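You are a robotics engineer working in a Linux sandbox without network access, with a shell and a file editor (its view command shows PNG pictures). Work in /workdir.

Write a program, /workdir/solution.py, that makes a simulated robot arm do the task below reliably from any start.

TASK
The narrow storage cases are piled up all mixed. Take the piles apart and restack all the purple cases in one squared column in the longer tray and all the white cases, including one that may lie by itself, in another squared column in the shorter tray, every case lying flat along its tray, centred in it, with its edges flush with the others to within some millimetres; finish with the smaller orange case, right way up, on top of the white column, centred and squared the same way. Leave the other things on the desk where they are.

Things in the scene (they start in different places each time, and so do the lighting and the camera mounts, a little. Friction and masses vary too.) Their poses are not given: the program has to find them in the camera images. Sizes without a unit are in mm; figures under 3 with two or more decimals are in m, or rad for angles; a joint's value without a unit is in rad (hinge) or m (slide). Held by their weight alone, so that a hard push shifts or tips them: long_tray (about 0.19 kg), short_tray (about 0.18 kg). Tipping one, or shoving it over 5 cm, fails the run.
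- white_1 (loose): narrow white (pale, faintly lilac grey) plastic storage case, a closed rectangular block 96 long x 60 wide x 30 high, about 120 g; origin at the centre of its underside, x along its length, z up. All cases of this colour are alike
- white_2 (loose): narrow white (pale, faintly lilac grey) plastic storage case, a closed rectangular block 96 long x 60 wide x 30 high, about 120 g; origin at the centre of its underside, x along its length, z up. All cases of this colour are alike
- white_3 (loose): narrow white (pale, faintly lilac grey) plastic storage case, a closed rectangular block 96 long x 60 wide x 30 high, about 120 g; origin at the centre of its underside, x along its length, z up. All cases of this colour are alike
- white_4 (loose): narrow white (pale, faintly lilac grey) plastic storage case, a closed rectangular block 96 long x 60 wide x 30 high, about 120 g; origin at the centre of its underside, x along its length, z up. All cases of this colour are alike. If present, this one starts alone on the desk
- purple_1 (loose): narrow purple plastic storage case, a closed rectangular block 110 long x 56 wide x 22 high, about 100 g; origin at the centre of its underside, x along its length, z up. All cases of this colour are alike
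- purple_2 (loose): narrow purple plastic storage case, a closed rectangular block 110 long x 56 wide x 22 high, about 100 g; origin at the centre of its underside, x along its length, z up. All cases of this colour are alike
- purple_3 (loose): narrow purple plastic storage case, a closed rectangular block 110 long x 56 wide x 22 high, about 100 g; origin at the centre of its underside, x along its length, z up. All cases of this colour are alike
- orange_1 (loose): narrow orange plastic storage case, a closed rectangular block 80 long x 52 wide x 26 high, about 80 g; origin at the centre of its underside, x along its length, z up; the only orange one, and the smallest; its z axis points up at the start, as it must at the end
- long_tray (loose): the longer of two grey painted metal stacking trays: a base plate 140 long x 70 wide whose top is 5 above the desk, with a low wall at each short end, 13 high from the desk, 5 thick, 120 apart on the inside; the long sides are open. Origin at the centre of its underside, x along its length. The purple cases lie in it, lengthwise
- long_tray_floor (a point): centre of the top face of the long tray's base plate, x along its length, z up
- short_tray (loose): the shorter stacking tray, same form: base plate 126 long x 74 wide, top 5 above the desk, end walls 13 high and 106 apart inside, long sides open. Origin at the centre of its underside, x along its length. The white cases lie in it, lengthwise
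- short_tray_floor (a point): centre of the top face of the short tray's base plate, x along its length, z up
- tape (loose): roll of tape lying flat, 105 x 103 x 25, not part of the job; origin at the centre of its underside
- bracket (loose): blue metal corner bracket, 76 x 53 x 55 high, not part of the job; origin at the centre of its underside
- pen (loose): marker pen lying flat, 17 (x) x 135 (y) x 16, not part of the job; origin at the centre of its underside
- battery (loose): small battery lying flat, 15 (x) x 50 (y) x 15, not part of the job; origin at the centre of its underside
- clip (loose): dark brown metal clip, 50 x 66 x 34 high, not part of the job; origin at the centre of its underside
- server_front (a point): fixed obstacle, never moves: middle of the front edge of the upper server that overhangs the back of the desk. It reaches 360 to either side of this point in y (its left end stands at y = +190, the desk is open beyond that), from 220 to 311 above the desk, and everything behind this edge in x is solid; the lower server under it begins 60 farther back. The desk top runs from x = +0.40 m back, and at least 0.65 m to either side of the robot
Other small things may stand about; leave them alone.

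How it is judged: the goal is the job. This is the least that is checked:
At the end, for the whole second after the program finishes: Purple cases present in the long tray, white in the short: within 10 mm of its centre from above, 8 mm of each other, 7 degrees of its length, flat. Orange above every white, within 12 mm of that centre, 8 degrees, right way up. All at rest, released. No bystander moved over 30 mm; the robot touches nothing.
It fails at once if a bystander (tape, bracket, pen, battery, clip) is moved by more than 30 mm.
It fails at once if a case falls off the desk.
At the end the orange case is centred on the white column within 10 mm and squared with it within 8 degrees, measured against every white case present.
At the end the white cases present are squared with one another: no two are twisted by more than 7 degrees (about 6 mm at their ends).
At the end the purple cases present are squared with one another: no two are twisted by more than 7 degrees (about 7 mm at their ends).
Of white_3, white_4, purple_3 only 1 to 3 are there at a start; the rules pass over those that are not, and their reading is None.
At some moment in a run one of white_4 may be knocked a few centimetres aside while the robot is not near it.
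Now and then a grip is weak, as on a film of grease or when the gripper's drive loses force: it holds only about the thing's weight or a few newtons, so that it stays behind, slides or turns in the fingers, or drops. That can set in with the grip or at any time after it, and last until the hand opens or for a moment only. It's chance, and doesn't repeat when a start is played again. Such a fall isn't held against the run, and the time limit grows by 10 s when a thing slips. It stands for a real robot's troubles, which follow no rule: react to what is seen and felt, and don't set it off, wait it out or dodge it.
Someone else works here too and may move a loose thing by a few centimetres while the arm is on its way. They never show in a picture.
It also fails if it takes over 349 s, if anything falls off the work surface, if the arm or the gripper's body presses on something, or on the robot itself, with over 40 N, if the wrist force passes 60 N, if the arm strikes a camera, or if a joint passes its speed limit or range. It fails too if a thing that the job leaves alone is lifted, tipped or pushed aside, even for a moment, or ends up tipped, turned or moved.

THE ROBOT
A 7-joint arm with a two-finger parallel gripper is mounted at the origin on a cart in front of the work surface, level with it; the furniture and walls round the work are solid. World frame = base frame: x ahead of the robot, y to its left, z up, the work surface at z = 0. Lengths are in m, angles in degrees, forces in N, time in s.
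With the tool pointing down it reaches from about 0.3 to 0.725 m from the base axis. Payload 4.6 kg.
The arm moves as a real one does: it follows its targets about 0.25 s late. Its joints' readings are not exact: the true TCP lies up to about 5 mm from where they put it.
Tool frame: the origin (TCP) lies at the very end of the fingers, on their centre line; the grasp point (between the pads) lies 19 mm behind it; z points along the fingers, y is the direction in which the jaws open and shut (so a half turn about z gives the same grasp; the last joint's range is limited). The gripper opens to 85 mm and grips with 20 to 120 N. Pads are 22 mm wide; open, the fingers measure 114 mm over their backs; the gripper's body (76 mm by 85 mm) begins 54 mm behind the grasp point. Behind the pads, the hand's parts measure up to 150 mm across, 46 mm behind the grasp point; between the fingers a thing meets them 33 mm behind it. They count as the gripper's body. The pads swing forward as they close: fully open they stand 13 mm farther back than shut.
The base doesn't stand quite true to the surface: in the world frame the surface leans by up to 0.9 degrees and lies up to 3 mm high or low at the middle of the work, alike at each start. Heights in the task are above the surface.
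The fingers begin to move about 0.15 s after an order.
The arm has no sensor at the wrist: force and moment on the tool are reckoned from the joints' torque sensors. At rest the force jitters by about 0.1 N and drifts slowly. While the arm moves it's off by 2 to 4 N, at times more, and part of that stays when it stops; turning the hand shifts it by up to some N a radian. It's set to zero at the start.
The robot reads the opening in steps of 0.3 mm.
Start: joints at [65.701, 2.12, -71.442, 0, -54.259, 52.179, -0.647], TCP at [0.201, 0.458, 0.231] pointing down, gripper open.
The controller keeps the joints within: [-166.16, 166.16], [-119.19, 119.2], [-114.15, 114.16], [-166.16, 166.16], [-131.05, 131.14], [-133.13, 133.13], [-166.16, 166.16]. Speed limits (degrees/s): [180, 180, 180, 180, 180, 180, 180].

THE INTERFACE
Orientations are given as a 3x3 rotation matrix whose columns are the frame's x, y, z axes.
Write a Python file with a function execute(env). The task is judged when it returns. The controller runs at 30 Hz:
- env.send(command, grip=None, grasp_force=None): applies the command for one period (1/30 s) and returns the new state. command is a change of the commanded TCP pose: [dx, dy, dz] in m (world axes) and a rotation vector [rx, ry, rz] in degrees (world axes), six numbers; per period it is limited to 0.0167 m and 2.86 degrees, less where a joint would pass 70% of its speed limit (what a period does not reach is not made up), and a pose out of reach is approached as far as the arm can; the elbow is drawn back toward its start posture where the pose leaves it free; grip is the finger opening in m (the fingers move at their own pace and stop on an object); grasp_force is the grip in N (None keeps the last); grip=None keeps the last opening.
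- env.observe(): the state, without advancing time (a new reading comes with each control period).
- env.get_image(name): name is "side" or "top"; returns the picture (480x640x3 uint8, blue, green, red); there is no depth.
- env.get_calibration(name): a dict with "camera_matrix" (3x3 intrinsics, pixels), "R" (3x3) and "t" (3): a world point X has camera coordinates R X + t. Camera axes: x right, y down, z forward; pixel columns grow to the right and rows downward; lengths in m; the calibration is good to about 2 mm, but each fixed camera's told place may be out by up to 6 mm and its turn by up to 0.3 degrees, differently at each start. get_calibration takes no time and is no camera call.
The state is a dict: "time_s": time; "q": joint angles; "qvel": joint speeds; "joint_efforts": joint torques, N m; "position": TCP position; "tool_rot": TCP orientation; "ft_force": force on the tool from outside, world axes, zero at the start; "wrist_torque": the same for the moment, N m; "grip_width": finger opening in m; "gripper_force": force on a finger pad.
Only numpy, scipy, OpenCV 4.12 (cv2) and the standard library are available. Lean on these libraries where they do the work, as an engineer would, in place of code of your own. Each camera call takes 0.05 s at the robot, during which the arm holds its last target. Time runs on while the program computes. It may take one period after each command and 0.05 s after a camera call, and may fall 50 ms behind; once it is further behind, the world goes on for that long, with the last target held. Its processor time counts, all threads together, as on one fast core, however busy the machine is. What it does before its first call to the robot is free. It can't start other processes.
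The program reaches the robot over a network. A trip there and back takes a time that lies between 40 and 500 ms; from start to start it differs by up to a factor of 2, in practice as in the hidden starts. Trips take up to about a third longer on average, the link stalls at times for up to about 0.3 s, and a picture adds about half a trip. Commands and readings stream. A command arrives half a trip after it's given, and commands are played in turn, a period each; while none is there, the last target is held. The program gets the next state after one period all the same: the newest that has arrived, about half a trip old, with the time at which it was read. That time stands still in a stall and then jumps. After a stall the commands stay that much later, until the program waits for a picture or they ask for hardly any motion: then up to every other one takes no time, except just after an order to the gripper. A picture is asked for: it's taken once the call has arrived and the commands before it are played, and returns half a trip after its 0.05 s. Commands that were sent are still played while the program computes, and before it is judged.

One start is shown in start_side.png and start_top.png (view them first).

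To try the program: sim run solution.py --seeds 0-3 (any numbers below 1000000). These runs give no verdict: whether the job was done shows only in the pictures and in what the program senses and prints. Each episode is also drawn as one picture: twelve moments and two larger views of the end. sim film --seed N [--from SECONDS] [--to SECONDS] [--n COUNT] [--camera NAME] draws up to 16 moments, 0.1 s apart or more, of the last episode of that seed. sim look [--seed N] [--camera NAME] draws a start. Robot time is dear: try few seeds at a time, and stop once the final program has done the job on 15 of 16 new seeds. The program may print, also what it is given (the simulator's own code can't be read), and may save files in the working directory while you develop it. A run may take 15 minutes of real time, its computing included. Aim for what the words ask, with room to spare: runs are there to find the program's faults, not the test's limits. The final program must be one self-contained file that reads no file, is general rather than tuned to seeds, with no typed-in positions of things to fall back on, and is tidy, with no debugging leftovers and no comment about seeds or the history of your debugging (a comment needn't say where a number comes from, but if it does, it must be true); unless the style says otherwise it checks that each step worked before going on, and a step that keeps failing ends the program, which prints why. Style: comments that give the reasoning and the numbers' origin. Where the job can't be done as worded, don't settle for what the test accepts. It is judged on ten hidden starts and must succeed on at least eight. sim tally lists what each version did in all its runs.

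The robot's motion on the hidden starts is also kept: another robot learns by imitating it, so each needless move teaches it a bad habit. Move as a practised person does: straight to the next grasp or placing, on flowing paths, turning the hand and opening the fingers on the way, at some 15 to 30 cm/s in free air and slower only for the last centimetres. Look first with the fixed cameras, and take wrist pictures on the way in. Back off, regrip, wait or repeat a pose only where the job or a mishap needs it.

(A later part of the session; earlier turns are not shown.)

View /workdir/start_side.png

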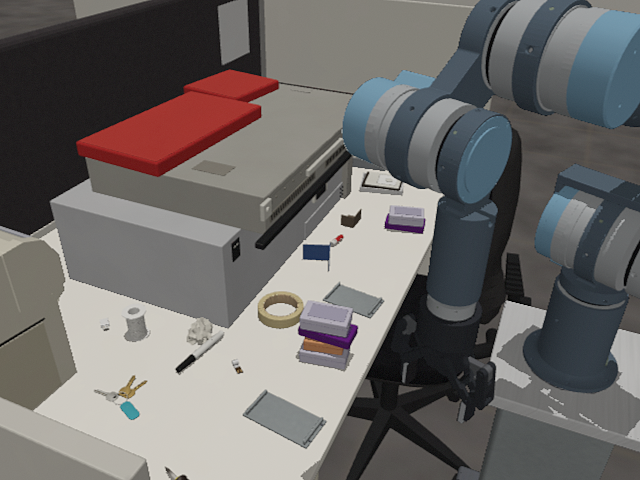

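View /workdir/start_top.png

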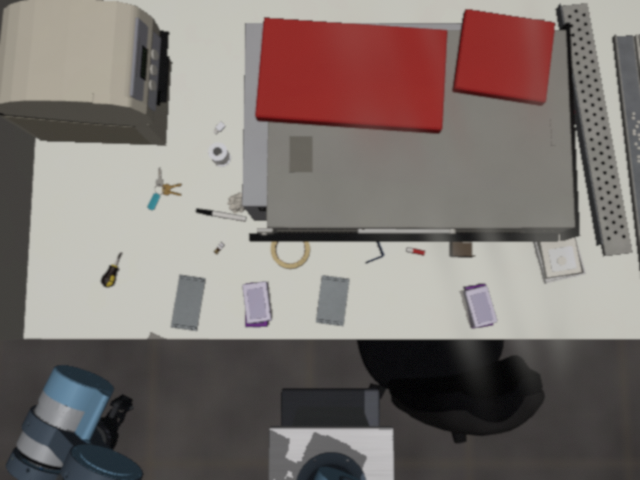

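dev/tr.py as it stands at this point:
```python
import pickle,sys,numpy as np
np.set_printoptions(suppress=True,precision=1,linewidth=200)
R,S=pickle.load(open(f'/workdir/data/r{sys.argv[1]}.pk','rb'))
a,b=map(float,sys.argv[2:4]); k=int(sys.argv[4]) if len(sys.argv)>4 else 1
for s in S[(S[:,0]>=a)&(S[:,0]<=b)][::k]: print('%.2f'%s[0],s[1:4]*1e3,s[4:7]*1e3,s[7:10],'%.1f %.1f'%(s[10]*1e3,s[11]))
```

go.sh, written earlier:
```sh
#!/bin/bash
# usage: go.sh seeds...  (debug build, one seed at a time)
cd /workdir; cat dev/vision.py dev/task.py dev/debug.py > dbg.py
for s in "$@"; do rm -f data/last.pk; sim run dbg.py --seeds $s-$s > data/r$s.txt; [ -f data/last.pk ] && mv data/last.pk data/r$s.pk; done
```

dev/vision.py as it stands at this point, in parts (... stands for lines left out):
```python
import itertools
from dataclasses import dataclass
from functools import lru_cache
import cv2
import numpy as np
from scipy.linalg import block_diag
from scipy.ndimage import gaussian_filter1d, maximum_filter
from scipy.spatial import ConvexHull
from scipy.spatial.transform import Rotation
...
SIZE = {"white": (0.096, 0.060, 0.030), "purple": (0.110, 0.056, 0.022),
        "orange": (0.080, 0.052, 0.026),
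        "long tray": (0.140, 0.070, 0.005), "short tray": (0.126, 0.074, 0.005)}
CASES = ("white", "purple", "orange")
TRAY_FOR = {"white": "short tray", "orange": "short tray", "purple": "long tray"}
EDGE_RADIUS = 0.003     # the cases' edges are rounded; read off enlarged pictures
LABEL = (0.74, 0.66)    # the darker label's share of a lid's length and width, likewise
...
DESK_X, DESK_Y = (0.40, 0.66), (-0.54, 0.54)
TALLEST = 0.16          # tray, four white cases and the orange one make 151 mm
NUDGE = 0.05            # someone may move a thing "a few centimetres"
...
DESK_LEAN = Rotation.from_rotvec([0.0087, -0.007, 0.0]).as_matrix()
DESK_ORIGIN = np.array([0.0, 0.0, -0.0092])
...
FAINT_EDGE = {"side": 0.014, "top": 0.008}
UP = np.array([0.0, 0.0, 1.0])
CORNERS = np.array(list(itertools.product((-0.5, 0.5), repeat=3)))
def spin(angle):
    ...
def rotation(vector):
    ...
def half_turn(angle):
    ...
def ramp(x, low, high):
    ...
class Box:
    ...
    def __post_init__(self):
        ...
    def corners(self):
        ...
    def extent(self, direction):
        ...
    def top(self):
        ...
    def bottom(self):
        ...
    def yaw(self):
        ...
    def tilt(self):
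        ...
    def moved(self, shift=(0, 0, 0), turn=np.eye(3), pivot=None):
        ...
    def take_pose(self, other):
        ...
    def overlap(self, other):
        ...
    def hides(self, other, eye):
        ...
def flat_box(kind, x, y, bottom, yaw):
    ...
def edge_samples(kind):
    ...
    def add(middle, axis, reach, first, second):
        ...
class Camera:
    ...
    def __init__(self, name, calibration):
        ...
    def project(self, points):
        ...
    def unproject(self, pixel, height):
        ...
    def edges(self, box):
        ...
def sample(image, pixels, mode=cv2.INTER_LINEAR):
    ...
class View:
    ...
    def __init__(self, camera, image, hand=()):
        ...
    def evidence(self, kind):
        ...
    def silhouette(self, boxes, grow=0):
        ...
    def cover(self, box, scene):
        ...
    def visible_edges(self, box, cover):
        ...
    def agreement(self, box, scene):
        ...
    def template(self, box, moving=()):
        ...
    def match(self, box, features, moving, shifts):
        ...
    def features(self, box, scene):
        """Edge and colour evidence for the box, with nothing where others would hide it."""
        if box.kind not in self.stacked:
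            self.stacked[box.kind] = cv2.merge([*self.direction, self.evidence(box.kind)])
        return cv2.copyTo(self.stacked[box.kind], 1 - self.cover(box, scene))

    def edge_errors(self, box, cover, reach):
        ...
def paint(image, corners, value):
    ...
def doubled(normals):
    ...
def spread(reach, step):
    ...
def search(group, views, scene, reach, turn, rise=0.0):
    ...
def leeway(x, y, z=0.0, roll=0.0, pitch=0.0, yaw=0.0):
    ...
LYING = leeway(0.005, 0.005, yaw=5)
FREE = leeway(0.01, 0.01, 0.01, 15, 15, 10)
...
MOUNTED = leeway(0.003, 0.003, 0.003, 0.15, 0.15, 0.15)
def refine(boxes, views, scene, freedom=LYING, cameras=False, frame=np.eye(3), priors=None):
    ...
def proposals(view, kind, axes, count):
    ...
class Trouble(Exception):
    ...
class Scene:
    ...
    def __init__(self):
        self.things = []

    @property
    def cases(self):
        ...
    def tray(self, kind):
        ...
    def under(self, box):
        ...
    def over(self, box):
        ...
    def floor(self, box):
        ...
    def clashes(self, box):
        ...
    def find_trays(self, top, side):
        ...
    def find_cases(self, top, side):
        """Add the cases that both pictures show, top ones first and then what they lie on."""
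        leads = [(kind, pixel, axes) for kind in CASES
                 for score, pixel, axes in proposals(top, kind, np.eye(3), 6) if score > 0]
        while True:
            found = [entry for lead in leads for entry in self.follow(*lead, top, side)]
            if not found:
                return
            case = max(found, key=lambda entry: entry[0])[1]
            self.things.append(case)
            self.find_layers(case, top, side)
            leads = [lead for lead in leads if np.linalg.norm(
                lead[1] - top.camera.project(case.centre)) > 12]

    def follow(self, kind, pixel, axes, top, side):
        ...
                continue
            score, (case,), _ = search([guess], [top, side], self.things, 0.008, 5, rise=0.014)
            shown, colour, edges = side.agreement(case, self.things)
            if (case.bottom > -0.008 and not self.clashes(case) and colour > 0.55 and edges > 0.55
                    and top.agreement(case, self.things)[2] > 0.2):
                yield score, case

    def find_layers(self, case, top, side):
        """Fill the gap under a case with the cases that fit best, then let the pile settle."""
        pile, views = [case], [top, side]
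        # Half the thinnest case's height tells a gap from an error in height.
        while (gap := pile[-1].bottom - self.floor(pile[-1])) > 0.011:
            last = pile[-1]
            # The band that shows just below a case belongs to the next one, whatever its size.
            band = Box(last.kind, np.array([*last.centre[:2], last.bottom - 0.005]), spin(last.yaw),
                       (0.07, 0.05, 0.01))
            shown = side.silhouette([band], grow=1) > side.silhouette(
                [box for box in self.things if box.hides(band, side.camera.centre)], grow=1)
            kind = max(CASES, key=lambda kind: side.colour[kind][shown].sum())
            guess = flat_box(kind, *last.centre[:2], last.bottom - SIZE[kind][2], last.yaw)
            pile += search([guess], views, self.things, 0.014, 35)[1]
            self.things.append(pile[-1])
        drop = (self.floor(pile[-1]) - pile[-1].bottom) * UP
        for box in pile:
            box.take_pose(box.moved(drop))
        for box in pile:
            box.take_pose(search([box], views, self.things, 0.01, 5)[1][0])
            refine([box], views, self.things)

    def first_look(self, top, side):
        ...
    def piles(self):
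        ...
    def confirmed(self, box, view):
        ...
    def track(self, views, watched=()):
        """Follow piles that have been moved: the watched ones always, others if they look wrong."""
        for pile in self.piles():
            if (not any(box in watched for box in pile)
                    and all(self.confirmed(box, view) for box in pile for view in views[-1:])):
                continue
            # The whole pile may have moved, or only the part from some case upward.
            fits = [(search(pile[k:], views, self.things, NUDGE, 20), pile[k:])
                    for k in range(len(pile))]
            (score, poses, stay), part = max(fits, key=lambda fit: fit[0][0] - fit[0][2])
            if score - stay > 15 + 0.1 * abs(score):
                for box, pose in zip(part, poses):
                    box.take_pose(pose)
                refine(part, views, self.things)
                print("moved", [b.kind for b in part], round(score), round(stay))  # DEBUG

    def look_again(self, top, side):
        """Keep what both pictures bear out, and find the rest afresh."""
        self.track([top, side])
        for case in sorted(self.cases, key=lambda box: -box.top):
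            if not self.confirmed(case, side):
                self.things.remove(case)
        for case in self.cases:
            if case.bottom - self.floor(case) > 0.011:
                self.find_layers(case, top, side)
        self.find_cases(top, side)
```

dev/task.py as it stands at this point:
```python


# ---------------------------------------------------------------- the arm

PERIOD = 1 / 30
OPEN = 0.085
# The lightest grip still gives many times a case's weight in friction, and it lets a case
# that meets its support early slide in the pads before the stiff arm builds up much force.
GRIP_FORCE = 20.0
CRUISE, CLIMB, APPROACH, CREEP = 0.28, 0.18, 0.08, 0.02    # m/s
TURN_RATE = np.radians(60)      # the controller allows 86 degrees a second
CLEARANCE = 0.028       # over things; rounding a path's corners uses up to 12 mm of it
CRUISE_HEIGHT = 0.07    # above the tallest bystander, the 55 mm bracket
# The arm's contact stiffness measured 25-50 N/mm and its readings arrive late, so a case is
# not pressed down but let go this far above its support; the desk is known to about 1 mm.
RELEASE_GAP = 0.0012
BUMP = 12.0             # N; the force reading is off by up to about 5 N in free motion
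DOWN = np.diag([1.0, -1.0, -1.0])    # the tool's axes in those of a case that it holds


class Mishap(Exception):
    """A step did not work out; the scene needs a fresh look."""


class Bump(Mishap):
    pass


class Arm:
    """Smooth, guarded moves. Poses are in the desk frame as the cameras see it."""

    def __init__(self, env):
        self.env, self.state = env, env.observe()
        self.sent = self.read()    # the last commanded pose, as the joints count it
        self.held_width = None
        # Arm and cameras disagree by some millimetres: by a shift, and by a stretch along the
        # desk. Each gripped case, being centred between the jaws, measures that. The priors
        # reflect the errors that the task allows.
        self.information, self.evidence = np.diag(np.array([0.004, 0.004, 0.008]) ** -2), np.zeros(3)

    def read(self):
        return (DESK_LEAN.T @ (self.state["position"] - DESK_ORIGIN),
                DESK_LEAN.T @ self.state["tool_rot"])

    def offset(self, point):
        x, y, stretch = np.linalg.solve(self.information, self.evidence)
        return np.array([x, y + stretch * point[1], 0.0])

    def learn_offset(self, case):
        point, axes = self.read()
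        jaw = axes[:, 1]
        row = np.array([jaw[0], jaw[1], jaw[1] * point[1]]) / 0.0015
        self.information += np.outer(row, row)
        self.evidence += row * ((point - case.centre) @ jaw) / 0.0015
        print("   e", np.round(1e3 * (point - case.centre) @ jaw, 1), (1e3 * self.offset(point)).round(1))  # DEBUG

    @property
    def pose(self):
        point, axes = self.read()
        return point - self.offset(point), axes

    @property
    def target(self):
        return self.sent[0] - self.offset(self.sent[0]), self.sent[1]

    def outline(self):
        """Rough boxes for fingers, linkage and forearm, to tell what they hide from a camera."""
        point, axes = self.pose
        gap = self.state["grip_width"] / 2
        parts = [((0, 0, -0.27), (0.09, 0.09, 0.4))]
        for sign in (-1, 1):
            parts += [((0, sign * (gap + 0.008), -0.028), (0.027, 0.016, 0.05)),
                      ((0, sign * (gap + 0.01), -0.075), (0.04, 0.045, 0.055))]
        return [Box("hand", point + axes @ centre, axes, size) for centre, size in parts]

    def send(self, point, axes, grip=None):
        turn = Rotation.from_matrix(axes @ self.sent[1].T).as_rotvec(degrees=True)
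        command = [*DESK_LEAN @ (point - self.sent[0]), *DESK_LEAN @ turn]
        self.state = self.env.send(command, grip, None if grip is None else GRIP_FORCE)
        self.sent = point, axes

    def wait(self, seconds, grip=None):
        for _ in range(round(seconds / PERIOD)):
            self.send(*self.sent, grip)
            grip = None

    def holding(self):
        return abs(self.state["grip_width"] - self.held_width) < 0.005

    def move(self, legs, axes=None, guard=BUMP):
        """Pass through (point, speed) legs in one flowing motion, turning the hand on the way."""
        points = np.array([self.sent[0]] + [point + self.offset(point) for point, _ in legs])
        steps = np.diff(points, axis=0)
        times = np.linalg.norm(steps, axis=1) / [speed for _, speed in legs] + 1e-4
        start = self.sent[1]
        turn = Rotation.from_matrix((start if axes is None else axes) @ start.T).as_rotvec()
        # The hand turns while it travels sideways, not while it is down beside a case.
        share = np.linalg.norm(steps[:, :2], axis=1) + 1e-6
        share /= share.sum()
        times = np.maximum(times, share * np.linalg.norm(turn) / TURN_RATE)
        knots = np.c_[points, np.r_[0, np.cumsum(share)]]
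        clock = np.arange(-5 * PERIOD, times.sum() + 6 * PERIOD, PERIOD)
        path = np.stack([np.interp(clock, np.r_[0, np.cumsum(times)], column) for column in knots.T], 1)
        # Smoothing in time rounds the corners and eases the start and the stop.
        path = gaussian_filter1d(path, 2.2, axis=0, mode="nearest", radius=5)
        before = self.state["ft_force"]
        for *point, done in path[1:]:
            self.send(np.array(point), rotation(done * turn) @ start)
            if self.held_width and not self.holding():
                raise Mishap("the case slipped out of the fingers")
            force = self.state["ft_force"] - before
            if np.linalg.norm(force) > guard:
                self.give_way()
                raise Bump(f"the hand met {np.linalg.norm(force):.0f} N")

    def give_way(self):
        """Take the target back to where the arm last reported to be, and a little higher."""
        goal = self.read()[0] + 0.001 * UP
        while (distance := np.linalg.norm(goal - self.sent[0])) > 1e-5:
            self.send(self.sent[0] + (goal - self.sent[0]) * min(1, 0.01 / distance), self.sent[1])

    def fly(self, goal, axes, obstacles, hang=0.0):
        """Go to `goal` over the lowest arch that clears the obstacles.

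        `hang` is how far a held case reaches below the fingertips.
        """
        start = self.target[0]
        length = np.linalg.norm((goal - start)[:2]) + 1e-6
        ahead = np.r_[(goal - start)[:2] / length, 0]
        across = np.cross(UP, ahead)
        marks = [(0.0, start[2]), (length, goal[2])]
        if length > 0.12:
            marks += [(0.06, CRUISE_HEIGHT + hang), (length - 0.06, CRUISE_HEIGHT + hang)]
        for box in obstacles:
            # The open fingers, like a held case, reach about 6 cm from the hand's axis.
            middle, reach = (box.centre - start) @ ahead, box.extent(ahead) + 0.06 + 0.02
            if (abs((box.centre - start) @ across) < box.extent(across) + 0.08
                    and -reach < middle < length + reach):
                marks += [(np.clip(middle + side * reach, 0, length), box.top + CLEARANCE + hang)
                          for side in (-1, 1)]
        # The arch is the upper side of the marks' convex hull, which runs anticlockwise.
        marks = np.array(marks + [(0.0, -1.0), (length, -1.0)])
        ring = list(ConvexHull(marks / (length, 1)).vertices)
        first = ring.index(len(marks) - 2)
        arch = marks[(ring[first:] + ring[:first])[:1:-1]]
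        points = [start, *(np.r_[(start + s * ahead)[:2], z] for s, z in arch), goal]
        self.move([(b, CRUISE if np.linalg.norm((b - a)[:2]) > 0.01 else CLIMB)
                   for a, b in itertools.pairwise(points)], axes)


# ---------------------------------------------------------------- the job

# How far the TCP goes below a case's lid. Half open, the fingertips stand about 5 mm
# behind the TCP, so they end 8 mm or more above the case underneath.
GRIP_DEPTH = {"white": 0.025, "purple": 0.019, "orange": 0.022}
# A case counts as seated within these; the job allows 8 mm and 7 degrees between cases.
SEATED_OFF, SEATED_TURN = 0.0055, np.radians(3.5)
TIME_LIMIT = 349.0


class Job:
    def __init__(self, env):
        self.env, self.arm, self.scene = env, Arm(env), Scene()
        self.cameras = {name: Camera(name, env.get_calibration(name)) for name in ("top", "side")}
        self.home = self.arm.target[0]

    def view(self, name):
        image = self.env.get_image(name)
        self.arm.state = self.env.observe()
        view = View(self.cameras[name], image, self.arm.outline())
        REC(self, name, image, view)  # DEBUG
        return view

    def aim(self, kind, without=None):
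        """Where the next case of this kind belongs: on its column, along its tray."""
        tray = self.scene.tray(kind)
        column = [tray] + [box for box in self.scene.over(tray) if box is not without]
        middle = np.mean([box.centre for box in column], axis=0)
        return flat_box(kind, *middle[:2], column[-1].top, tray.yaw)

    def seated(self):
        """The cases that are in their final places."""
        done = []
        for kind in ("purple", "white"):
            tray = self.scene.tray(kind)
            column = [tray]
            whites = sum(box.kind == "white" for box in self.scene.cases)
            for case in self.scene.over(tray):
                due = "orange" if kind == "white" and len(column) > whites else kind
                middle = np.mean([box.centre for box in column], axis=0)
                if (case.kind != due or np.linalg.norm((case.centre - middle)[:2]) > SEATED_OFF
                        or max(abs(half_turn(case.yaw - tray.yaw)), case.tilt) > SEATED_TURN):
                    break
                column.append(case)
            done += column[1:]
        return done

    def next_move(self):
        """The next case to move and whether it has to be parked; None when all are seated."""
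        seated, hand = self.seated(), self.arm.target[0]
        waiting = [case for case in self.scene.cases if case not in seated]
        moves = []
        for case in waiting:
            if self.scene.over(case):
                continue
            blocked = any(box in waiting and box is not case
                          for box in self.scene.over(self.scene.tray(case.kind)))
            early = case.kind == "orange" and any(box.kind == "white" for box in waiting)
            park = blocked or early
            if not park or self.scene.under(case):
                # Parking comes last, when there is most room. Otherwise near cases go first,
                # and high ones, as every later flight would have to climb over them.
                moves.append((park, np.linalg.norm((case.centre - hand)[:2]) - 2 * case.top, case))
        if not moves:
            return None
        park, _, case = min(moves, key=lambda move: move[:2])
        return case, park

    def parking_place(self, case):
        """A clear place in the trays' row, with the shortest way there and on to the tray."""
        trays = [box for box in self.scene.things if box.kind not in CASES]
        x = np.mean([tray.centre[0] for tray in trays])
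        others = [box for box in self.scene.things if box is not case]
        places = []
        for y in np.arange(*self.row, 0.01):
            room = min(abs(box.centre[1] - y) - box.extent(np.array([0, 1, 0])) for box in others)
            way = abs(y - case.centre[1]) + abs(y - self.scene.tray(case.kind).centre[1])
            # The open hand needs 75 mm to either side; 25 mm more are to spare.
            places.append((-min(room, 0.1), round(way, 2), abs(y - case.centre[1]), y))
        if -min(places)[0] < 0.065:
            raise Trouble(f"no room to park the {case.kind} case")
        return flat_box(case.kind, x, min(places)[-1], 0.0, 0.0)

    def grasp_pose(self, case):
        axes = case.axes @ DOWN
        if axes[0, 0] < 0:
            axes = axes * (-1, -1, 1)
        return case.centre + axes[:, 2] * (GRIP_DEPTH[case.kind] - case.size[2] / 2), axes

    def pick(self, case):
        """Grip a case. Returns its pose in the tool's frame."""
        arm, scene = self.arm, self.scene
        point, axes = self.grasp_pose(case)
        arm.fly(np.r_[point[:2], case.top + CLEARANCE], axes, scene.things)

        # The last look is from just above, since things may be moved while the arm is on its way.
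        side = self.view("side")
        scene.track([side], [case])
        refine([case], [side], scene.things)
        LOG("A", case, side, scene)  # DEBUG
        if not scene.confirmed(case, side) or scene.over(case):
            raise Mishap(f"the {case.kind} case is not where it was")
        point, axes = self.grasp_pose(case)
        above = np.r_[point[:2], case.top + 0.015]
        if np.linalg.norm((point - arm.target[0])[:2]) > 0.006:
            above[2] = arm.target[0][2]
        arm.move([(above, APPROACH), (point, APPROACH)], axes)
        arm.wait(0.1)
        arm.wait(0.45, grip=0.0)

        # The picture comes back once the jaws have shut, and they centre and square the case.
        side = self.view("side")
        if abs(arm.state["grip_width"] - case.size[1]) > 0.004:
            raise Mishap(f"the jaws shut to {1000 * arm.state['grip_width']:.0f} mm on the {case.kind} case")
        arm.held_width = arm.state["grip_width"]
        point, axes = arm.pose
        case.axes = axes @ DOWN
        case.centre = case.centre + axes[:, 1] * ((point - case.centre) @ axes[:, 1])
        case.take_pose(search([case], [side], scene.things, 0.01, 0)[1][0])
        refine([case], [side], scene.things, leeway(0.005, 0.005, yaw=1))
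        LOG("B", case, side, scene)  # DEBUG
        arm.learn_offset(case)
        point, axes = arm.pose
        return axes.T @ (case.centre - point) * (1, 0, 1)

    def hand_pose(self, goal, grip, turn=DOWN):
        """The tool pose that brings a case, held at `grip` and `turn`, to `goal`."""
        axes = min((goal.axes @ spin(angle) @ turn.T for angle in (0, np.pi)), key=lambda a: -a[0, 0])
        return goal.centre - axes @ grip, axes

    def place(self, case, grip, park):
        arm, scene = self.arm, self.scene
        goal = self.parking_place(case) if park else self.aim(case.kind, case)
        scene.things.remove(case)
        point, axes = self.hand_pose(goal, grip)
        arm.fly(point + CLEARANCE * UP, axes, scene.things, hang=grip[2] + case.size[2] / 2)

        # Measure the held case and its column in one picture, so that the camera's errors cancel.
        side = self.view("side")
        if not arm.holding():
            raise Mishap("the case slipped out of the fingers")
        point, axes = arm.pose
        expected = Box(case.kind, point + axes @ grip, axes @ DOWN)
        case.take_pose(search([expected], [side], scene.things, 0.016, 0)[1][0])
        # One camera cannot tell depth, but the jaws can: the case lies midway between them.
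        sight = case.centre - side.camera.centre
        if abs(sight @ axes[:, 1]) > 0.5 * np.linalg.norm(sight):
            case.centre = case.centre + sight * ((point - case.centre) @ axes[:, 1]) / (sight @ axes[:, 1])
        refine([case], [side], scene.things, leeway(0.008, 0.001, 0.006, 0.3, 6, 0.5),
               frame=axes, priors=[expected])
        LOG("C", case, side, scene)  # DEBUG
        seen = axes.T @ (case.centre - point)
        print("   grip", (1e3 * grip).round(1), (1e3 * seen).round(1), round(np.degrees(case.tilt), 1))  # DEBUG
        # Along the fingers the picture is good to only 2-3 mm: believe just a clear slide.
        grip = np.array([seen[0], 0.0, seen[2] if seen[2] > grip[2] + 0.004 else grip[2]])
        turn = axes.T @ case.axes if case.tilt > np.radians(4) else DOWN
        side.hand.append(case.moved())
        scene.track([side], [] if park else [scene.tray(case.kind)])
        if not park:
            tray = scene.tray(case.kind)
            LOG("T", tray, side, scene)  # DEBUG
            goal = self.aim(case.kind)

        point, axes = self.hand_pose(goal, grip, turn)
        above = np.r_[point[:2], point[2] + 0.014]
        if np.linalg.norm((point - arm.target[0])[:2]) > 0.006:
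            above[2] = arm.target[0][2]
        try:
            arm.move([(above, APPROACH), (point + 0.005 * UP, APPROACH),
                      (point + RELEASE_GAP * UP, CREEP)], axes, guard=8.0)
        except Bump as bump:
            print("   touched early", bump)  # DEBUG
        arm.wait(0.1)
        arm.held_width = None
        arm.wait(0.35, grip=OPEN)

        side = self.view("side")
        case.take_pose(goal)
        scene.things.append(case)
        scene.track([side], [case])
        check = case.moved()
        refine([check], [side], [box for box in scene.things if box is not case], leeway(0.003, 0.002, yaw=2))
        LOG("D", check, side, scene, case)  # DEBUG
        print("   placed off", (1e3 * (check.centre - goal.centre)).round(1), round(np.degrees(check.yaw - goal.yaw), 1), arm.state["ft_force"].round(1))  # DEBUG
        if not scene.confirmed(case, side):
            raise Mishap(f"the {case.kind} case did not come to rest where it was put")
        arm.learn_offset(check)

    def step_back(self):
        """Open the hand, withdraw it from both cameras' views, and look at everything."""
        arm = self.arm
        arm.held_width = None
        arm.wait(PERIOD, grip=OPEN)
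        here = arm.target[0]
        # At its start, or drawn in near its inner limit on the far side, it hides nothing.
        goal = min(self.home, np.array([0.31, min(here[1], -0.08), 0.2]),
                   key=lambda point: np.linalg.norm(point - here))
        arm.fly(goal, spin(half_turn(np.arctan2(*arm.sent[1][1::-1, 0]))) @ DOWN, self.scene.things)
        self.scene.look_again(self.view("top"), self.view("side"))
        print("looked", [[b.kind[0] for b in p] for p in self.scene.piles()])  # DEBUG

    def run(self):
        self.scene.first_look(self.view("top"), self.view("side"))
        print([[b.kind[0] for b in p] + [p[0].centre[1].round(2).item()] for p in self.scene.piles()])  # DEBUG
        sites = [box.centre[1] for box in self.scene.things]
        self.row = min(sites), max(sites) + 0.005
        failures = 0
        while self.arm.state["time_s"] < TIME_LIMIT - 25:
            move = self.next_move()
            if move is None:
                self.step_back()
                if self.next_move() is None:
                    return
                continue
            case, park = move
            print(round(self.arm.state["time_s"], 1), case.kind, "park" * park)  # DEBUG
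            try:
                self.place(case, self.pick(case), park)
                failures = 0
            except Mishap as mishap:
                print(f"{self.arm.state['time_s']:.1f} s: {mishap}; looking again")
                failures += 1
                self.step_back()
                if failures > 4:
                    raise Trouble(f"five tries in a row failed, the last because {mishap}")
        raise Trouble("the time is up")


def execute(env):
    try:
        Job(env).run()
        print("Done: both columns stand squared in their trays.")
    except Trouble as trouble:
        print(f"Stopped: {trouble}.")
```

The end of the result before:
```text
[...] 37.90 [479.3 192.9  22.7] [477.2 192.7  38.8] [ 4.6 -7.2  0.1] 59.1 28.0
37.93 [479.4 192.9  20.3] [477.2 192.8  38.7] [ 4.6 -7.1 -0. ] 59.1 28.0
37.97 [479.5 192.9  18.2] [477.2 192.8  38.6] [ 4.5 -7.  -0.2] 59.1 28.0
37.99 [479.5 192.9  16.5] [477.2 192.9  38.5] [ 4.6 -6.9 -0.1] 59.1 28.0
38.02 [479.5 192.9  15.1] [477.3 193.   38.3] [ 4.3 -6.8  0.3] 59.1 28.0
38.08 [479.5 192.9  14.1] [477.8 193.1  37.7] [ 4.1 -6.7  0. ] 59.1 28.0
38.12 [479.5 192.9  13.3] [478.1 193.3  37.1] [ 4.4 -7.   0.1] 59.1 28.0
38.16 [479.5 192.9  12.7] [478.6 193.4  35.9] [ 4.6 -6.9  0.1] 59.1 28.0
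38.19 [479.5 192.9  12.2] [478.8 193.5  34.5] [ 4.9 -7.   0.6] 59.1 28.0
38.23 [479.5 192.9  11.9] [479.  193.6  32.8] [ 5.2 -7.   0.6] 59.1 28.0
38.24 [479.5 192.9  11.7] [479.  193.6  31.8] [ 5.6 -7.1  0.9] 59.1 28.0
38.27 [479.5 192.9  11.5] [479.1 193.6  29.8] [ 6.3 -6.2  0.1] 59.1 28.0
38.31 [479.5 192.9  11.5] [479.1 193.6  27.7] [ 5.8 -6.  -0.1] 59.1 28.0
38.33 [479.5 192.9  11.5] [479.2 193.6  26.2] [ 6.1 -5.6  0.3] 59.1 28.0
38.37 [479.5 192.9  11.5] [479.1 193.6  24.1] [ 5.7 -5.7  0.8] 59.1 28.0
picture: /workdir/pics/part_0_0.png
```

```bash
cd /workdir/dev; python3 - <<'E'
t=open('vision.py').read()
def rep(a,b):
    global t
    assert t.count(a)==1,(a,t.count(a)); t=t.replace(a,b)
rep("        self.things = []\n","        self.things = []\n        self.missing = []    # cases known to exist, at the poses where they were last\n")
a=t.index("    def find_layers("); b=t.index("        drop = (self.floor")
t=t[:a]+'''    def add(self, case):
        self.things.append(case)
        alike = [box for box in self.missing if box.kind == case.kind]
        if alike:
            self.missing.remove(min(alike, key=lambda box: np.linalg.norm(box.centre - case.centre)))

    def next_layer(self, case, side):
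        """A guess at the case that this one lies on."""
        for box in self.missing:
            if abs(box.top - case.bottom) < 0.006 and box.overlap(case) > 0.3:
                return box.moved((case.bottom - box.top) * UP)
        # The band that shows just below a case belongs to the next one, whatever its size.
        band = Box(case.kind, np.array([*case.centre[:2], case.bottom - 0.005]), spin(case.yaw),
                   (0.07, 0.05, 0.01))
        shown = side.silhouette([band], grow=1) > side.silhouette(
            [box for box in self.things if box.hides(band, side.camera.centre)], grow=1)
        kind = max(CASES, key=lambda kind: side.colour[kind][shown].sum())
        return flat_box(kind, *case.centre[:2], case.bottom - SIZE[kind][2], case.yaw)

    def find_layers(self, case, top, side):
        """Fill the gap under a case with the cases that fit best, then let the pile settle."""
        pile, views = [case], [top, side]
        # Half the thinnest case's height tells a gap from an error in height.
        while pile[-1].bottom - self.floor(pile[-1]) > 0.011:
            pile += search([self.next_layer(pile[-1], side)], views, self.things, 0.014, 35)[1]
            self.add(pile[-1])
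'''+t[b:]
rep("            self.things.append(case)\n            self.find_layers","            self.add(case)\n            self.find_layers")
rep("                self.things.remove(case)\n","                self.things.remove(case)\n                self.missing.append(case)\n")
rep("if score - stay > 15 + 0.1 * abs(score):","if score > 30 and score - stay > 15 + 0.1 * score:")
open('vision.py','w').write(t)

t=open('task.py').read()
rep("""# The lightest grip still gives many times a case's weight in friction, and it lets a case
# that meets its support early slide in the pads before the stiff arm builds up much force.
""","# The lightest grip: it still holds many times a case's weight.\n")
rep("CRUISE, CLIMB, APPROACH, CREEP = 0.28, 0.18, 0.08, 0.02    # m/s","CRUISE, CLIMB, APPROACH, CREEP = 0.28, 0.18, 0.09, 0.015    # m/s\nFEEL = 0.004            # m/s; touching the desk at this speed gave under 30 N")
rep("BUMP = 12.0             # N; the force reading is off by up to about 5 N in free motion","BUMP = 15.0             # N; in free motion the force reading wandered by up to 9 N")
rep("def move(self, legs, axes=None, guard=BUMP):","def move(self, legs, axes=None, push=BUMP):")
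rep("""            force = self.state["ft_force"] - before
            if np.linalg.norm(force) > guard:
""","""            # Shutting jaws press a case down, so a drop in the upward force is no contact.
            force = self.state["ft_force"] - before
            if np.linalg.norm(force[:2]) > BUMP or force[2] > push:
""")
rep("marks = [(0.0, start[2]), (length, goal[2])]","marks = [(0.0, max(start[2], CLEARANCE + hang)), (length, goal[2])]")
rep('''    def learn_offset(self, case):
        point, axes = self.read()
        jaw = axes[:, 1]
        row = np.array([jaw[0], jaw[1], jaw[1] * point[1]]) / 0.0015
        self.information += np.outer(row, row)
        self.evidence += row * ((point - case.centre) @ jaw) / 0.0015
        print("   e", np.round(1e3 * (point - case.centre) @ jaw, 1), (1e3 * self.offset(point)).round(1))  # DEBUG
''','''    def learn_offset(self, case):
        """Take in one measurement of the offset, unless it is too far out to be believed."""
        point, axes = self.read()
        jaw, noise = axes[:, 1], 0.0013
        row, value = np.array([jaw[0], jaw[1], jaw[1] * point[1]]), (point - case.centre) @ jaw
        scatter = np.sqrt(row @ np.linalg.solve(self.information, row) + noise ** 2)
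        print("   e", np.round(1e3 * value, 1), (1e3 * self.offset(point) @ jaw).round(1))  # DEBUG
        if abs(value - self.offset(point) @ jaw) > 3 * scatter:
            return False
        self.information += np.outer(row, row) / noise ** 2
        self.evidence += row * value / noise ** 2
        return True
''')
rep('''        arm.wait(0.1)
        arm.wait(0.45, grip=0.0)

        # The picture comes back once the jaws have shut, and they centre and square the case.
        side = self.view("side")
''','''        arm.wait(0.17)
        for _ in range(3):
            arm.wait(0.45, grip=0.0)
            # The picture comes back once the jaws have shut; they centre and square the case.
            side = self.view("side")
            if arm.state["gripper_force"] > GRIP_FORCE / 2 or arm.state["grip_width"] < case.size[1] - 0.004:
                break
            print(f"{arm.state['time_s']:.1f} s: the grip feels weak; gripping again")
            arm.wait(0.4, grip=OPEN)
''')
rep('''        arm.learn_offset(case)
        point, axes = arm.pose
        return axes.T @ (case.centre - point) * (1, 0, 1)''','''        # A case that seems not to be between the jaws is not at the height it was thought to be.
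        sure = arm.learn_offset(case)
        point, axes = arm.pose
        return axes.T @ (case.centre - point) * (1, 0, 1), sure''')
rep("def place(self, case, grip, park):","def place(self, case, grip, sure, park):")
rep("self.place(case, self.pick(case), park)","self.place(case, *self.pick(case), park)")
rep("        scene.things.remove(case)\n        point","        scene.things.remove(case)\n        scene.missing.append(case.moved())\n        point")
rep("        scene.things.append(case)\n","        scene.add(case)\n")
rep('''        grip = np.array([seen[0], 0.0, seen[2] if seen[2] > grip[2] + 0.004 else grip[2]])
        turn = axes.T @ case.axes if case.tilt > np.radians(4) else DOWN
''','''        slid, turned = abs(seen[2] - grip[2]) > 0.003, case.tilt > np.radians(3)
        sure = sure and not (slid or turned)
        grip = np.array([seen[0], 0.0, grip[2] if sure else max(seen[2], grip[2])])
        turn = axes.T @ case.axes if turned else DOWN
''')
a=t.index("        try:\n            arm.move([(above"); b=t.index("        arm.wait(0.1)\n        arm.held_width = None")
t=t[:a]+'''        try:
            if sure:
                arm.move([(above, APPROACH), (point + 0.004 * UP, APPROACH),
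                          (point + RELEASE_GAP * UP, CREEP)], axes, push=6.0)
            else:
                arm.move([(above, APPROACH), (point + 0.005 * UP, APPROACH / 2)], axes, push=6.0)
                arm.move([(point - 0.005 * UP, FEEL)], push=3.5)
        except Bump as bump:
            print("   touched early", bump)  # DEBUG
'''+t[b:]
open('task.py','w').write(t)
E
./go.sh 0; cat ../data/r0.txt
```

```text
seed 0: ran (139.28 s, 8.03 s of it while the program computed)
  peaks (forces smoothed over 0.04 s; joint_speed as a share of its limit): {'wrist_N': 32.39, 'joint_speed': 0.26}; upsets: ['white_4 knocked at 52.8 s']
  printed:
    [['l', 0.38], ['s', 0.19], ['w', 0.0], ['w', 'o', 'p', -0.38], ['p', 'w', -0.2]]
    0.6 white 
       A [471.1   4.2  15. ] -14.4 [0.81 0.85 0.77]
       B [470.9   3.8  15. ] -14.4 [0.53 0.82 0.79]
       e -0.5 0.0
       C [475.7 187.4  64.2] -2.3 [0.42 0.7  0.3 ]
       grip [-0.3  0.  -9.4] [ -2.    0.3 -21.2] 0.5
       T [477.8 194.1   2.5] -1.9 [0.78 0.97 0.91]
       touched early the hand met 4 N
       D [479.5 194.3  20. ] -1.9 [0.44 0.83 0.69]
       placed off [1.7 0.2 0. ] -0.0 [ 4.2 -5.7  0.7]
       e -0.4 -0.5
    11.6 white 
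       A [ 479.2 -198.7   37. ] 16.8 [0.86 0.83 0.77]
       B [ 479.6 -200.    37. ] 16.9 [0.59 0.84 0.8 ]
       e -1.7 -0.4
       C [472.6 188.4  95.9] -1.4 [0.41 0.86 0.78]
       grip [-1.   0.  -9.4] [ -6.    0.6 -26. ] 0.6
       T [477.8 194.1   2.5] -1.9 [0.29 0.93 0.91]
       touched early the hand met 8 N
    moved ['white'] 206 167
       D [468.5 223.1  50. ] -1.7 [0.66 0.87 0.49]
       placed off [-9.3 29.  -0. ] 0.2 [ 5.3 -3.7  0.7]
    22.1 s: the white case did not come to rest where it was put; looking again
    moved ['white'] 712 355
    looked [['l'], ['s', 'w', 'w'], ['w', 'o', 'p'], ['p']]
    25.2 purple 
       A [ 478.7 -197.6   11. ] 7.2 [0.88 0.86 0.85]
       B [ 478.8 -198.4   11. ] 7.3 [0.65 0.85 0.87]
       e -2.3 -1.4
       C [472.7 372.6  64.7] -7.4 [0.39 0.76 0.39]
       grip [-0.2  0.  -7.5] [ -0.8   0.6 -24.6] 1.2
       T [473.8 377.    2.5] -7.5 [0.68 0.97 0.92]
       touched early the hand met 7 N
       D [474.9 376.9  16. ] -8.1 [0.44 0.9  0.83]
       placed off [ 1.1 -0.1 -0. ] -0.6 [ 3.9 -5.8  1.1]
       e 0.2 0.3
    36.7 purple 
       A [ 487.6 -377.8   67. ] -12.5 [0.87 0.85 0.81]
       B [ 487.8 -377.9   67. ] -12.5 [0.64 0.85 0.79]
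       e -1.9 -2.0
       C [470.5 366.8  90. ] -7.4 [0.39 0.92 0.76]
       grip [ 0.  -0.  -7.5] [ -2.8   0.8 -26. ] 2.2
       T [473.8 377.    2.5] -7.5 [0.28 0.92 0.94]
       touched early the hand met 6 N
       D [472.7 377.   38. ] -8.4 [0.49 0.94 0.71]
       placed off [-1.1 -0.  -0. ] -0.9 [ 5.3 -5.6  0.6]
       e -0.2 0.2
    50.2 orange park
    moved ['white', 'white'] 536 431
       A [ 480.7 -380.2   43. ] -15.0 [0.83 0.82 0.76]
       B [ 481.2 -380.2   43. ] -15.1 [0.57 0.79 0.77]
       e -1.7 -1.9
       C [ 475.3 -239.8   55.2] -0.7 [0.49 0.8  0.83]
       grip [ 0.1 -0.  -8.5] [ -1.3   0.2 -16.3] 1.4
       touched early the hand met 11 N
       D [ 478.2 -232.9   13. ] 0.1 [0.52 0.77 0.84]
       placed off [ 2.4 -0.1  0. ] 0.1 [ 4.7 -3.2 -0.9]
       e -2.2 -1.7
    59.9 white park
       A [485.7 185.3  50. ] -2.2 [0.81 0.93 0.78]
       B [486.  185.1  50. ] -2.2 [0.48 0.93 0.78]
       e -1.0 -0.6
    65.3 s: the case slipped out of the fingers; looking again
    looked [['l', 'p', 'p'], ['s', 'w', 'w'], ['w'], ['o']]
    67.5 white park
       A [485.5 168.5  50. ] -2.2 [0.82 0.93 0.79]
       B [485.7 168.7  50. ] -2.2 [0.48 0.92 0.8 ]
       e -0.6 -0.7
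       C [481.6  52.9  49.1] -0.1 [0.5  0.87 0.8 ]
       grip [-0.  -0.  -9.4] [ 4.8 -0.1 -9.3] 0.8
       D [471.   47.4  15. ] -0.3 [0.47 0.86 0.77]
       placed off [-4.8  0.2 -0. ] -0.3 [ 3.9 -4.8  1.6]
    75.2 s: the white case did not come to rest where it was put; looking again
    looked [['l', 'p', 'p'], ['s', 'w'], ['w'], ['o'], ['w']]
    77.5 white 
       A [482.  186.2  20. ] -1.7 [0.82 0.86 0.76]
       B [482.4 186.9  20. ] -1.7 [0.47 0.83 0.8 ]
       e -0.1 -0.6
       C [478.4 193.6  56.8] -1.8 [0.44 0.84 0.76]
       grip [ 0.2 -0.  -9.5] [  0.6   0.1 -15.1] 0.4
       T [477.8 194.1   2.5] -1.9 [0.67 0.97 0.87]
       touched early the hand met 8 N
       D [477.6 194.6  20. ] -2.0 [0.44 0.83 0.71]
       placed off [-0.2  0.5 -0. ] -0.1 [ 4.4 -4.5  0.1]
       e -0.2 -0.6
    87.1 white 
       A [471.   47.3  15. ] -0.4 [0.8  0.87 0.78]
       B [470.8  47.5  15. ] -0.4 [0.5  0.84 0.82]
       e -1.0 -1.0
       C [471.7 190.2  95.7] -1.7 [0.41 0.86 0.8 ]
       grip [-0.5 -0.  -9.5] [ -6.3   0.6 -26.3] 1.2
       T [477.8 194.1   2.5] -1.9 [0.29 0.93 0.91]
       touched early the hand met 8 N
    moved ['white'] 203 167
       D [466.6 223.6  50. ] -1.9 [0.68 0.86 0.47]
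       placed off [-11.2  29.5  -0. ] -0.0 [ 3.7 -4.3 -0.3]
    96.1 s: the white case did not come to rest where it was put; looking again
    moved ['white'] 697 341
    looked [['l', 'p', 'p'], ['s', 'w', 'w'], ['w'], ['o']]
    99.0 white 
       A [484.  193.7  50. ] -1.9 [0.82 0.94 0.76]
       B [484.1 193.4  50. ] -2.1 [0.48 0.92 0.77]
       e -1.0 -0.5
       C [481.5 194.   71.2] -1.9 [0.5  0.91 0.77]
       grip [-0.2  0.  -9.5] [ 1.7 -0.1 -5.5] 0.7
       T [477.8 194.1   2.5] -1.9 [0.29 0.93 0.86]
       D [476.6 193.8  50. ] -2.1 [0.44 0.94 0.65]
       placed off [-1.2 -0.3  0. ] -0.2 [ 4.8 -5.   2. ]
       e -1.1 -0.6
    109.0 white 
       A [ 479.  -381.5   15. ] -13.9 [0.88 0.85 0.76]
       B [ 479.3 -380.9   15. ] -13.8 [0.59 0.83 0.74]
       e -1.1 -1.9
       C [472.3 185.  122.6] -2.0 [0.44 0.86 0.81]
       grip [-0.3 -0.  -9.4] [ -5.8   0.5 -23.6] 1.5
       T [477.8 194.1   2.5] -1.9 [0.29 0.93 0.92]
       touched early the hand met 6 N
    moved ['white'] 245 168
       D [454.4 241.7  80. ] -1.9 [0.8  0.91 0.3 ]
       placed off [-23.4  47.7   0. ] -0.0 [ 4.8 -5.6 -0.1]
    120.9 s: the white case did not come to rest where it was put; looking again
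    moved ['white'] 729 309
    looked [['l', 'p', 'p'], ['s', 'w', 'w', 'w'], ['o']]
    123.7 orange 
       A [ 478.3 -232.8   13. ] 0.4 [0.84 0.82 0.83]
       B [ 478.6 -232.7   13. ] 0.4 [0.53 0.78 0.86]
       e -1.8 -1.7
       C [474.  186.9 150.4] -1.7 [0.41 0.82 0.83]
       grip [ 0.1  0.  -8.5] [ -4.8   0.4 -22.2] 2.2
       T [477.8 194.1   2.5] -1.9 [0.29 0.93 0.92]
       touched early the hand met 8 N
       D [478.3 194.1 108. ] -1.3 [0.51 0.74 0.58]
       placed off [-0.8 -0.  -0. ] 0.5 [ 5.2 -4.2 -0.6]
       e -0.9 -0.6
    looked [['l', 'p', 'p'], ['s', 'w', 'w', 'w', 'o']]
    Done: both columns stand squared in their trays.
seed 0 drawn, picture: /workdir/pics/film_20_0.png
1 run
```

```bash
cd /workdir/dev; python3 tr.py 0 63.5 65.6 2; python3 - <<'E'
t=open('vision.py').read()
def rep(a,b):
    global t
    assert t.count(a)==1,(a,t.count(a)); t=t.replace(a,b)
rep("""        return cv2.copyTo(self.stacked[box.kind], 1 - self.cover(box, scene))
""","""        features = cv2.copyTo(self.stacked[box.kind], 1 - self.cover(box, scene))
        # Colour that a like case behind accounts for is no evidence for this one.
        alike = [other for other in scene if other.kind == box.kind and other is not box]
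        if alike:
            colour = features[..., 2]
            np.minimum(colour, 0, out=colour, where=self.silhouette(alike) > 0)
        return features
""")
open('vision.py','w').write(t)
t=open('task.py').read()
rep('''        arm.fly(point + CLEARANCE * UP, axes, scene.things, hang=grip[2] + case.size[2] / 2)
''','''        arm.fly(point + HOVER * UP, axes, scene.things, hang=grip[2] + case.size[2] / 2)
        arm.wait(0.17)    # the arm trails its target; let it all but catch up
''')
rep('''        point, axes = arm.pose
        expected =''','''        point, axes = arm.pose
        print("   lag", (1e3 * (point - arm.target[0])).round(1))  # DEBUG
        # The picture is older than the reading: the arm then trailed about twice as far.
        point = 2 * point - arm.target[0]
        expected =''')
rep("arm.fly(np.r_[point[:2], case.top + CLEARANCE], axes","arm.fly(np.r_[point[:2], case.top + HOVER], axes")
rep("CRUISE_HEIGHT = 0.07 ","HOVER = 0.018           # where the last look before gripping or setting down is taken\nCRUISE_HEIGHT = 0.07 ")
rep('''        self.move([(b, CRUISE if np.linalg.norm((b - a)[:2]) > 0.01 else CLIMB)
                   for a, b in itertools.pairwise(points)], axes)''','''        self.move([(b, CRUISE if np.linalg.norm((b - a)[:2]) > 0.01 else CLIMB if b[2] > a[2] else APPROACH)
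                   for a, b in itertools.pairwise(points)], axes)''')
rep("marks = [(0.0, max(start[2], CLEARANCE + hang)), (length, goal[2])]","marks = [(0.0, max(start[2], CLEARANCE + hang)), (length, max(goal[2], CLEARANCE + hang))]")
rep('''                # Parking comes last, when there is most room. Otherwise near cases go first,
                # and high ones, as every later flight would have to climb over them.
                moves.append((park, np.linalg.norm((case.centre - hand)[:2]) - 2 * case.top, case))
        if not moves:
            return None
        park, _, case = min(moves, key=lambda move: move[:2])
''','''                # Parking waits until there is most room. The lone white case waits too: it may
                # be knocked at any time, and every case above it would have to come off again.
                # Otherwise near cases go first, and high ones, which later flights must clear.
                rank = 2 if case in self.lone else 1 if park else 0
                moves.append((rank, np.linalg.norm((case.centre - hand)[:2]) - 2 * case.top, case, park))
        if not moves:
            return None
        _, _, case, park = min(moves, key=lambda move: move[:2])
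''')
rep("        failures = 0\n        while","        self.lone = [pile[0] for pile in self.scene.piles() if len(pile) == 1]\n        failures = 0\n        while")
rep("above = np.r_[point[:2], case.top + 0.015]","above = np.r_[point[:2], case.top + 0.01]")
rep("point[2] + 0.014]","point[2] + 0.012]")
open('task.py','w').write(t)
E
./go.sh 1; cat ../data/r1.txt
```

```text
63.52 [484.7 185.9  40. ] [484.8 186.   66.9] [ 4.2 -5.6  1.1] 85.1 0.0
63.58 [484.7 185.9  40. ] [484.8 186.   61.6] [ 4.5 -5.3  1.5] 85.1 0.0
63.61 [484.7 185.9  40. ] [484.8 186.   59.6] [ 4.9 -5.8  1. ] 85.1 0.0
63.67 [484.7 185.9  40. ] [484.8 186.   54.3] [ 4.6 -5.9  1.1] 85.1 0.0
63.78 [484.7 185.9  40. ] [484.7 186.   47.4] [ 4.3 -5.6  0.7] 85.1 0.0
63.85 [484.7 185.9  40. ] [484.7 186.   44.6] [ 4.8 -5.2  0.6] 85.1 0.0
63.90 [484.7 185.9  40. ] [484.7 186.   43.2] [ 5.1 -5.2  0.7] 85.1 0.0
63.98 [484.7 185.9  40. ] [484.8 186.   41.9] [ 5.1 -5.3  1. ] 85.1 0.0
64.02 [484.7 185.9  40. ] [484.8 186.   41.5] [ 5.1 -5.3  0.7] 85.1 0.0
64.06 [484.7 185.9  40. ] [484.8 186.   41.1] [ 5.1 -5.4  0.9] 85.1 0.0
64.18 [484.7 185.9  40. ] [484.8 186.   40.6] [ 4.7 -5.5  1.1] 74.1 0.0
64.61 [484.7 185.9  40.4] [484.9 186.1  40.3] [ 4.9 -5.6  1.7] 60.0 5.8
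64.67 [484.7 185.9  42.6] [484.9 186.   40.3] [ 4.7 -5.2  1.7] 60.0 5.1
64.74 [484.7 185.6  48.4] [484.9 186.   40.3] [ 4.8 -5.1  1.7] 60.0 5.0
64.81 [484.5 183.6  57.1] [484.9 186.   40.3] [ 4.8 -5.2  1.7] 60.0 5.0
64.89 [484.  176.7  65.1] [484.9 186.   40.3] [ 4.8 -5.2  1.7] 60.0 5.0
64.94 [483.1 163.5  70.1] [484.8 186.   40.2] [ 4.8 -5.2  1.7] 60.0 5.0
65.01 [481.8 146.4  72.8] [484.8 186.   40.5] [ 4.7 -5.5  0.1] 60.0 4.9
65.08 [480.5 128.   74. ] [484.5 186.   42.7] [ 4.6 -5.6 -1.2] 60.0 4.5
65.12 [479.2 109.6  73.5] [484.3 185.7  45.3] [ 5.  -4.7 -1.8] 60.0 4.1
65.22 [477.9  92.1  70. ] [484.3 182.2  54.2] [ 4.2 -3.3 -2.3] 60.0 2.8
65.29 [476.8  76.4  62.5] [484.5 175.7  60.9] [ 5.  -0.9 -1.1] 58.4 0.0
65.36 [476.3  69.6  57.4] [484.6 166.   66.1] [ 5.2 -2.5  0. ] 48.3 0.0
65.42 [476.2  69.5  57.8] [483.7 153.8  69.6] [ 5.2 -3.  -0.5] 38.2 0.0
65.48 [475.1  68.6  59.8] [482.7 142.1  71.7] [ 5.2 -2.8  0.1] 28.8 0.0
65.55 [471.1  65.   65. ] [481.9 127.6  72.5] [ 4.5 -2.6  0.2] 18.4 0.0
65.57 [462.9  57.8  73.3] [481.7 123.8  72.5] [ 4.7 -2.6 -0.1] 15.6 0.0
65.57 [452.   48.1  82.8] [481.7 123.8  72.5] [ 4.7 -2.6 -0.1] 15.6 0.0
seed 1: stopped at 28.81 s: the arm or the gripper's body pressed on something with over 40 N (gripper body/arm wrist3 on chair_2_c6) (28.81 s, 1.98 s of it while the program computed)
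  peaks (forces smoothed over 0.04 s; joint_speed as a share of its limit): {'wrist_N': 45.36, 'joint_speed': 0.34}
  printed:
    [['l', -0.0], ['s', -0.38], ['w', 'o', 'p', 'w', 0.38], ['p', 'w', 'p', 0.2], ['w', -0.19]]
    0.4 white 
       A [469.1 377.3  93. ] 13.7 [0.67 0.82 0.84]
       B [468.1 380.7  93. ] 13.6 [0.44 0.82 0.81]
       e 3.3 0.0
       lag [-0.1  1.8  1.9]
       C [ 469.5 -377.4   41.3] -11.2 [0.59 0.83 0.65]
       grip [-0.7 -0.  -9.4] [-0.4  0.  -8.9] 0.5
       T [ 469.4 -381.     2.5] -11.3 [0.63 0.98 0.85]
       D [ 469.9 -380.8   20. ] -11.3 [0.57 0.88 0.63]
       placed off [ 0.6  0.2 -0. ] 0.0 [-4.8  0.3  1.5]
       e 1.0 0.7
    10.7 purple 
       A [478.3 197.   63. ] -27.9 [0.8  0.9  0.81]
       B [478.1 196.1  63. ] -28.1 [0.54 0.94 0.75]
       e 0.9 2.1
       lag [0.3 1.1 1.8]
       C [471.5   1.4  37.6] -4.3 [0.57 0.9  0.85]
       grip [ 1.2  0.  -7.5] [ 0.2  0.1 -7.5] 0.0
       T [471.9  -0.6   2.5] -4.2 [0.55 1.   0.89]
       D [472.2  -0.6  16. ] -3.9 [0.54 0.92 0.84]
       placed off [ 0.2  0.  -0. ] 0.2 [-5.  -0.4  1.9]
       e 1.7 1.8
    18.9 white 
       A [479.2 194.5  37. ] -17.3 [0.8  0.82 0.77]
       B [479.2 195.2  37. ] -17.1 [0.49 0.83 0.69]
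       e 2.0 1.6
       lag [0.1 1.1 0.9]
       C [ 470.3 -378.9   69.7] -11.3 [0.59 0.86 0.69]
       grip [-0.5 -0.  -9.5] [ 0.1  0.  -9.4] 0.6
       T [ 469.4 -381.     2.5] -11.3 [0.31 0.96 0.84]
       D [ 469.  -379.5   50. ] -11.6 [0.59 0.88 0.48]
       placed off [-0.4  1.5 -0. ] -0.2 [-4.6  0.3  0.8]
    27.3 s: the white case did not come to rest where it was put; looking again
seed 1 drawn, picture: /workdir/pics/film_21_1.png
1 run
```

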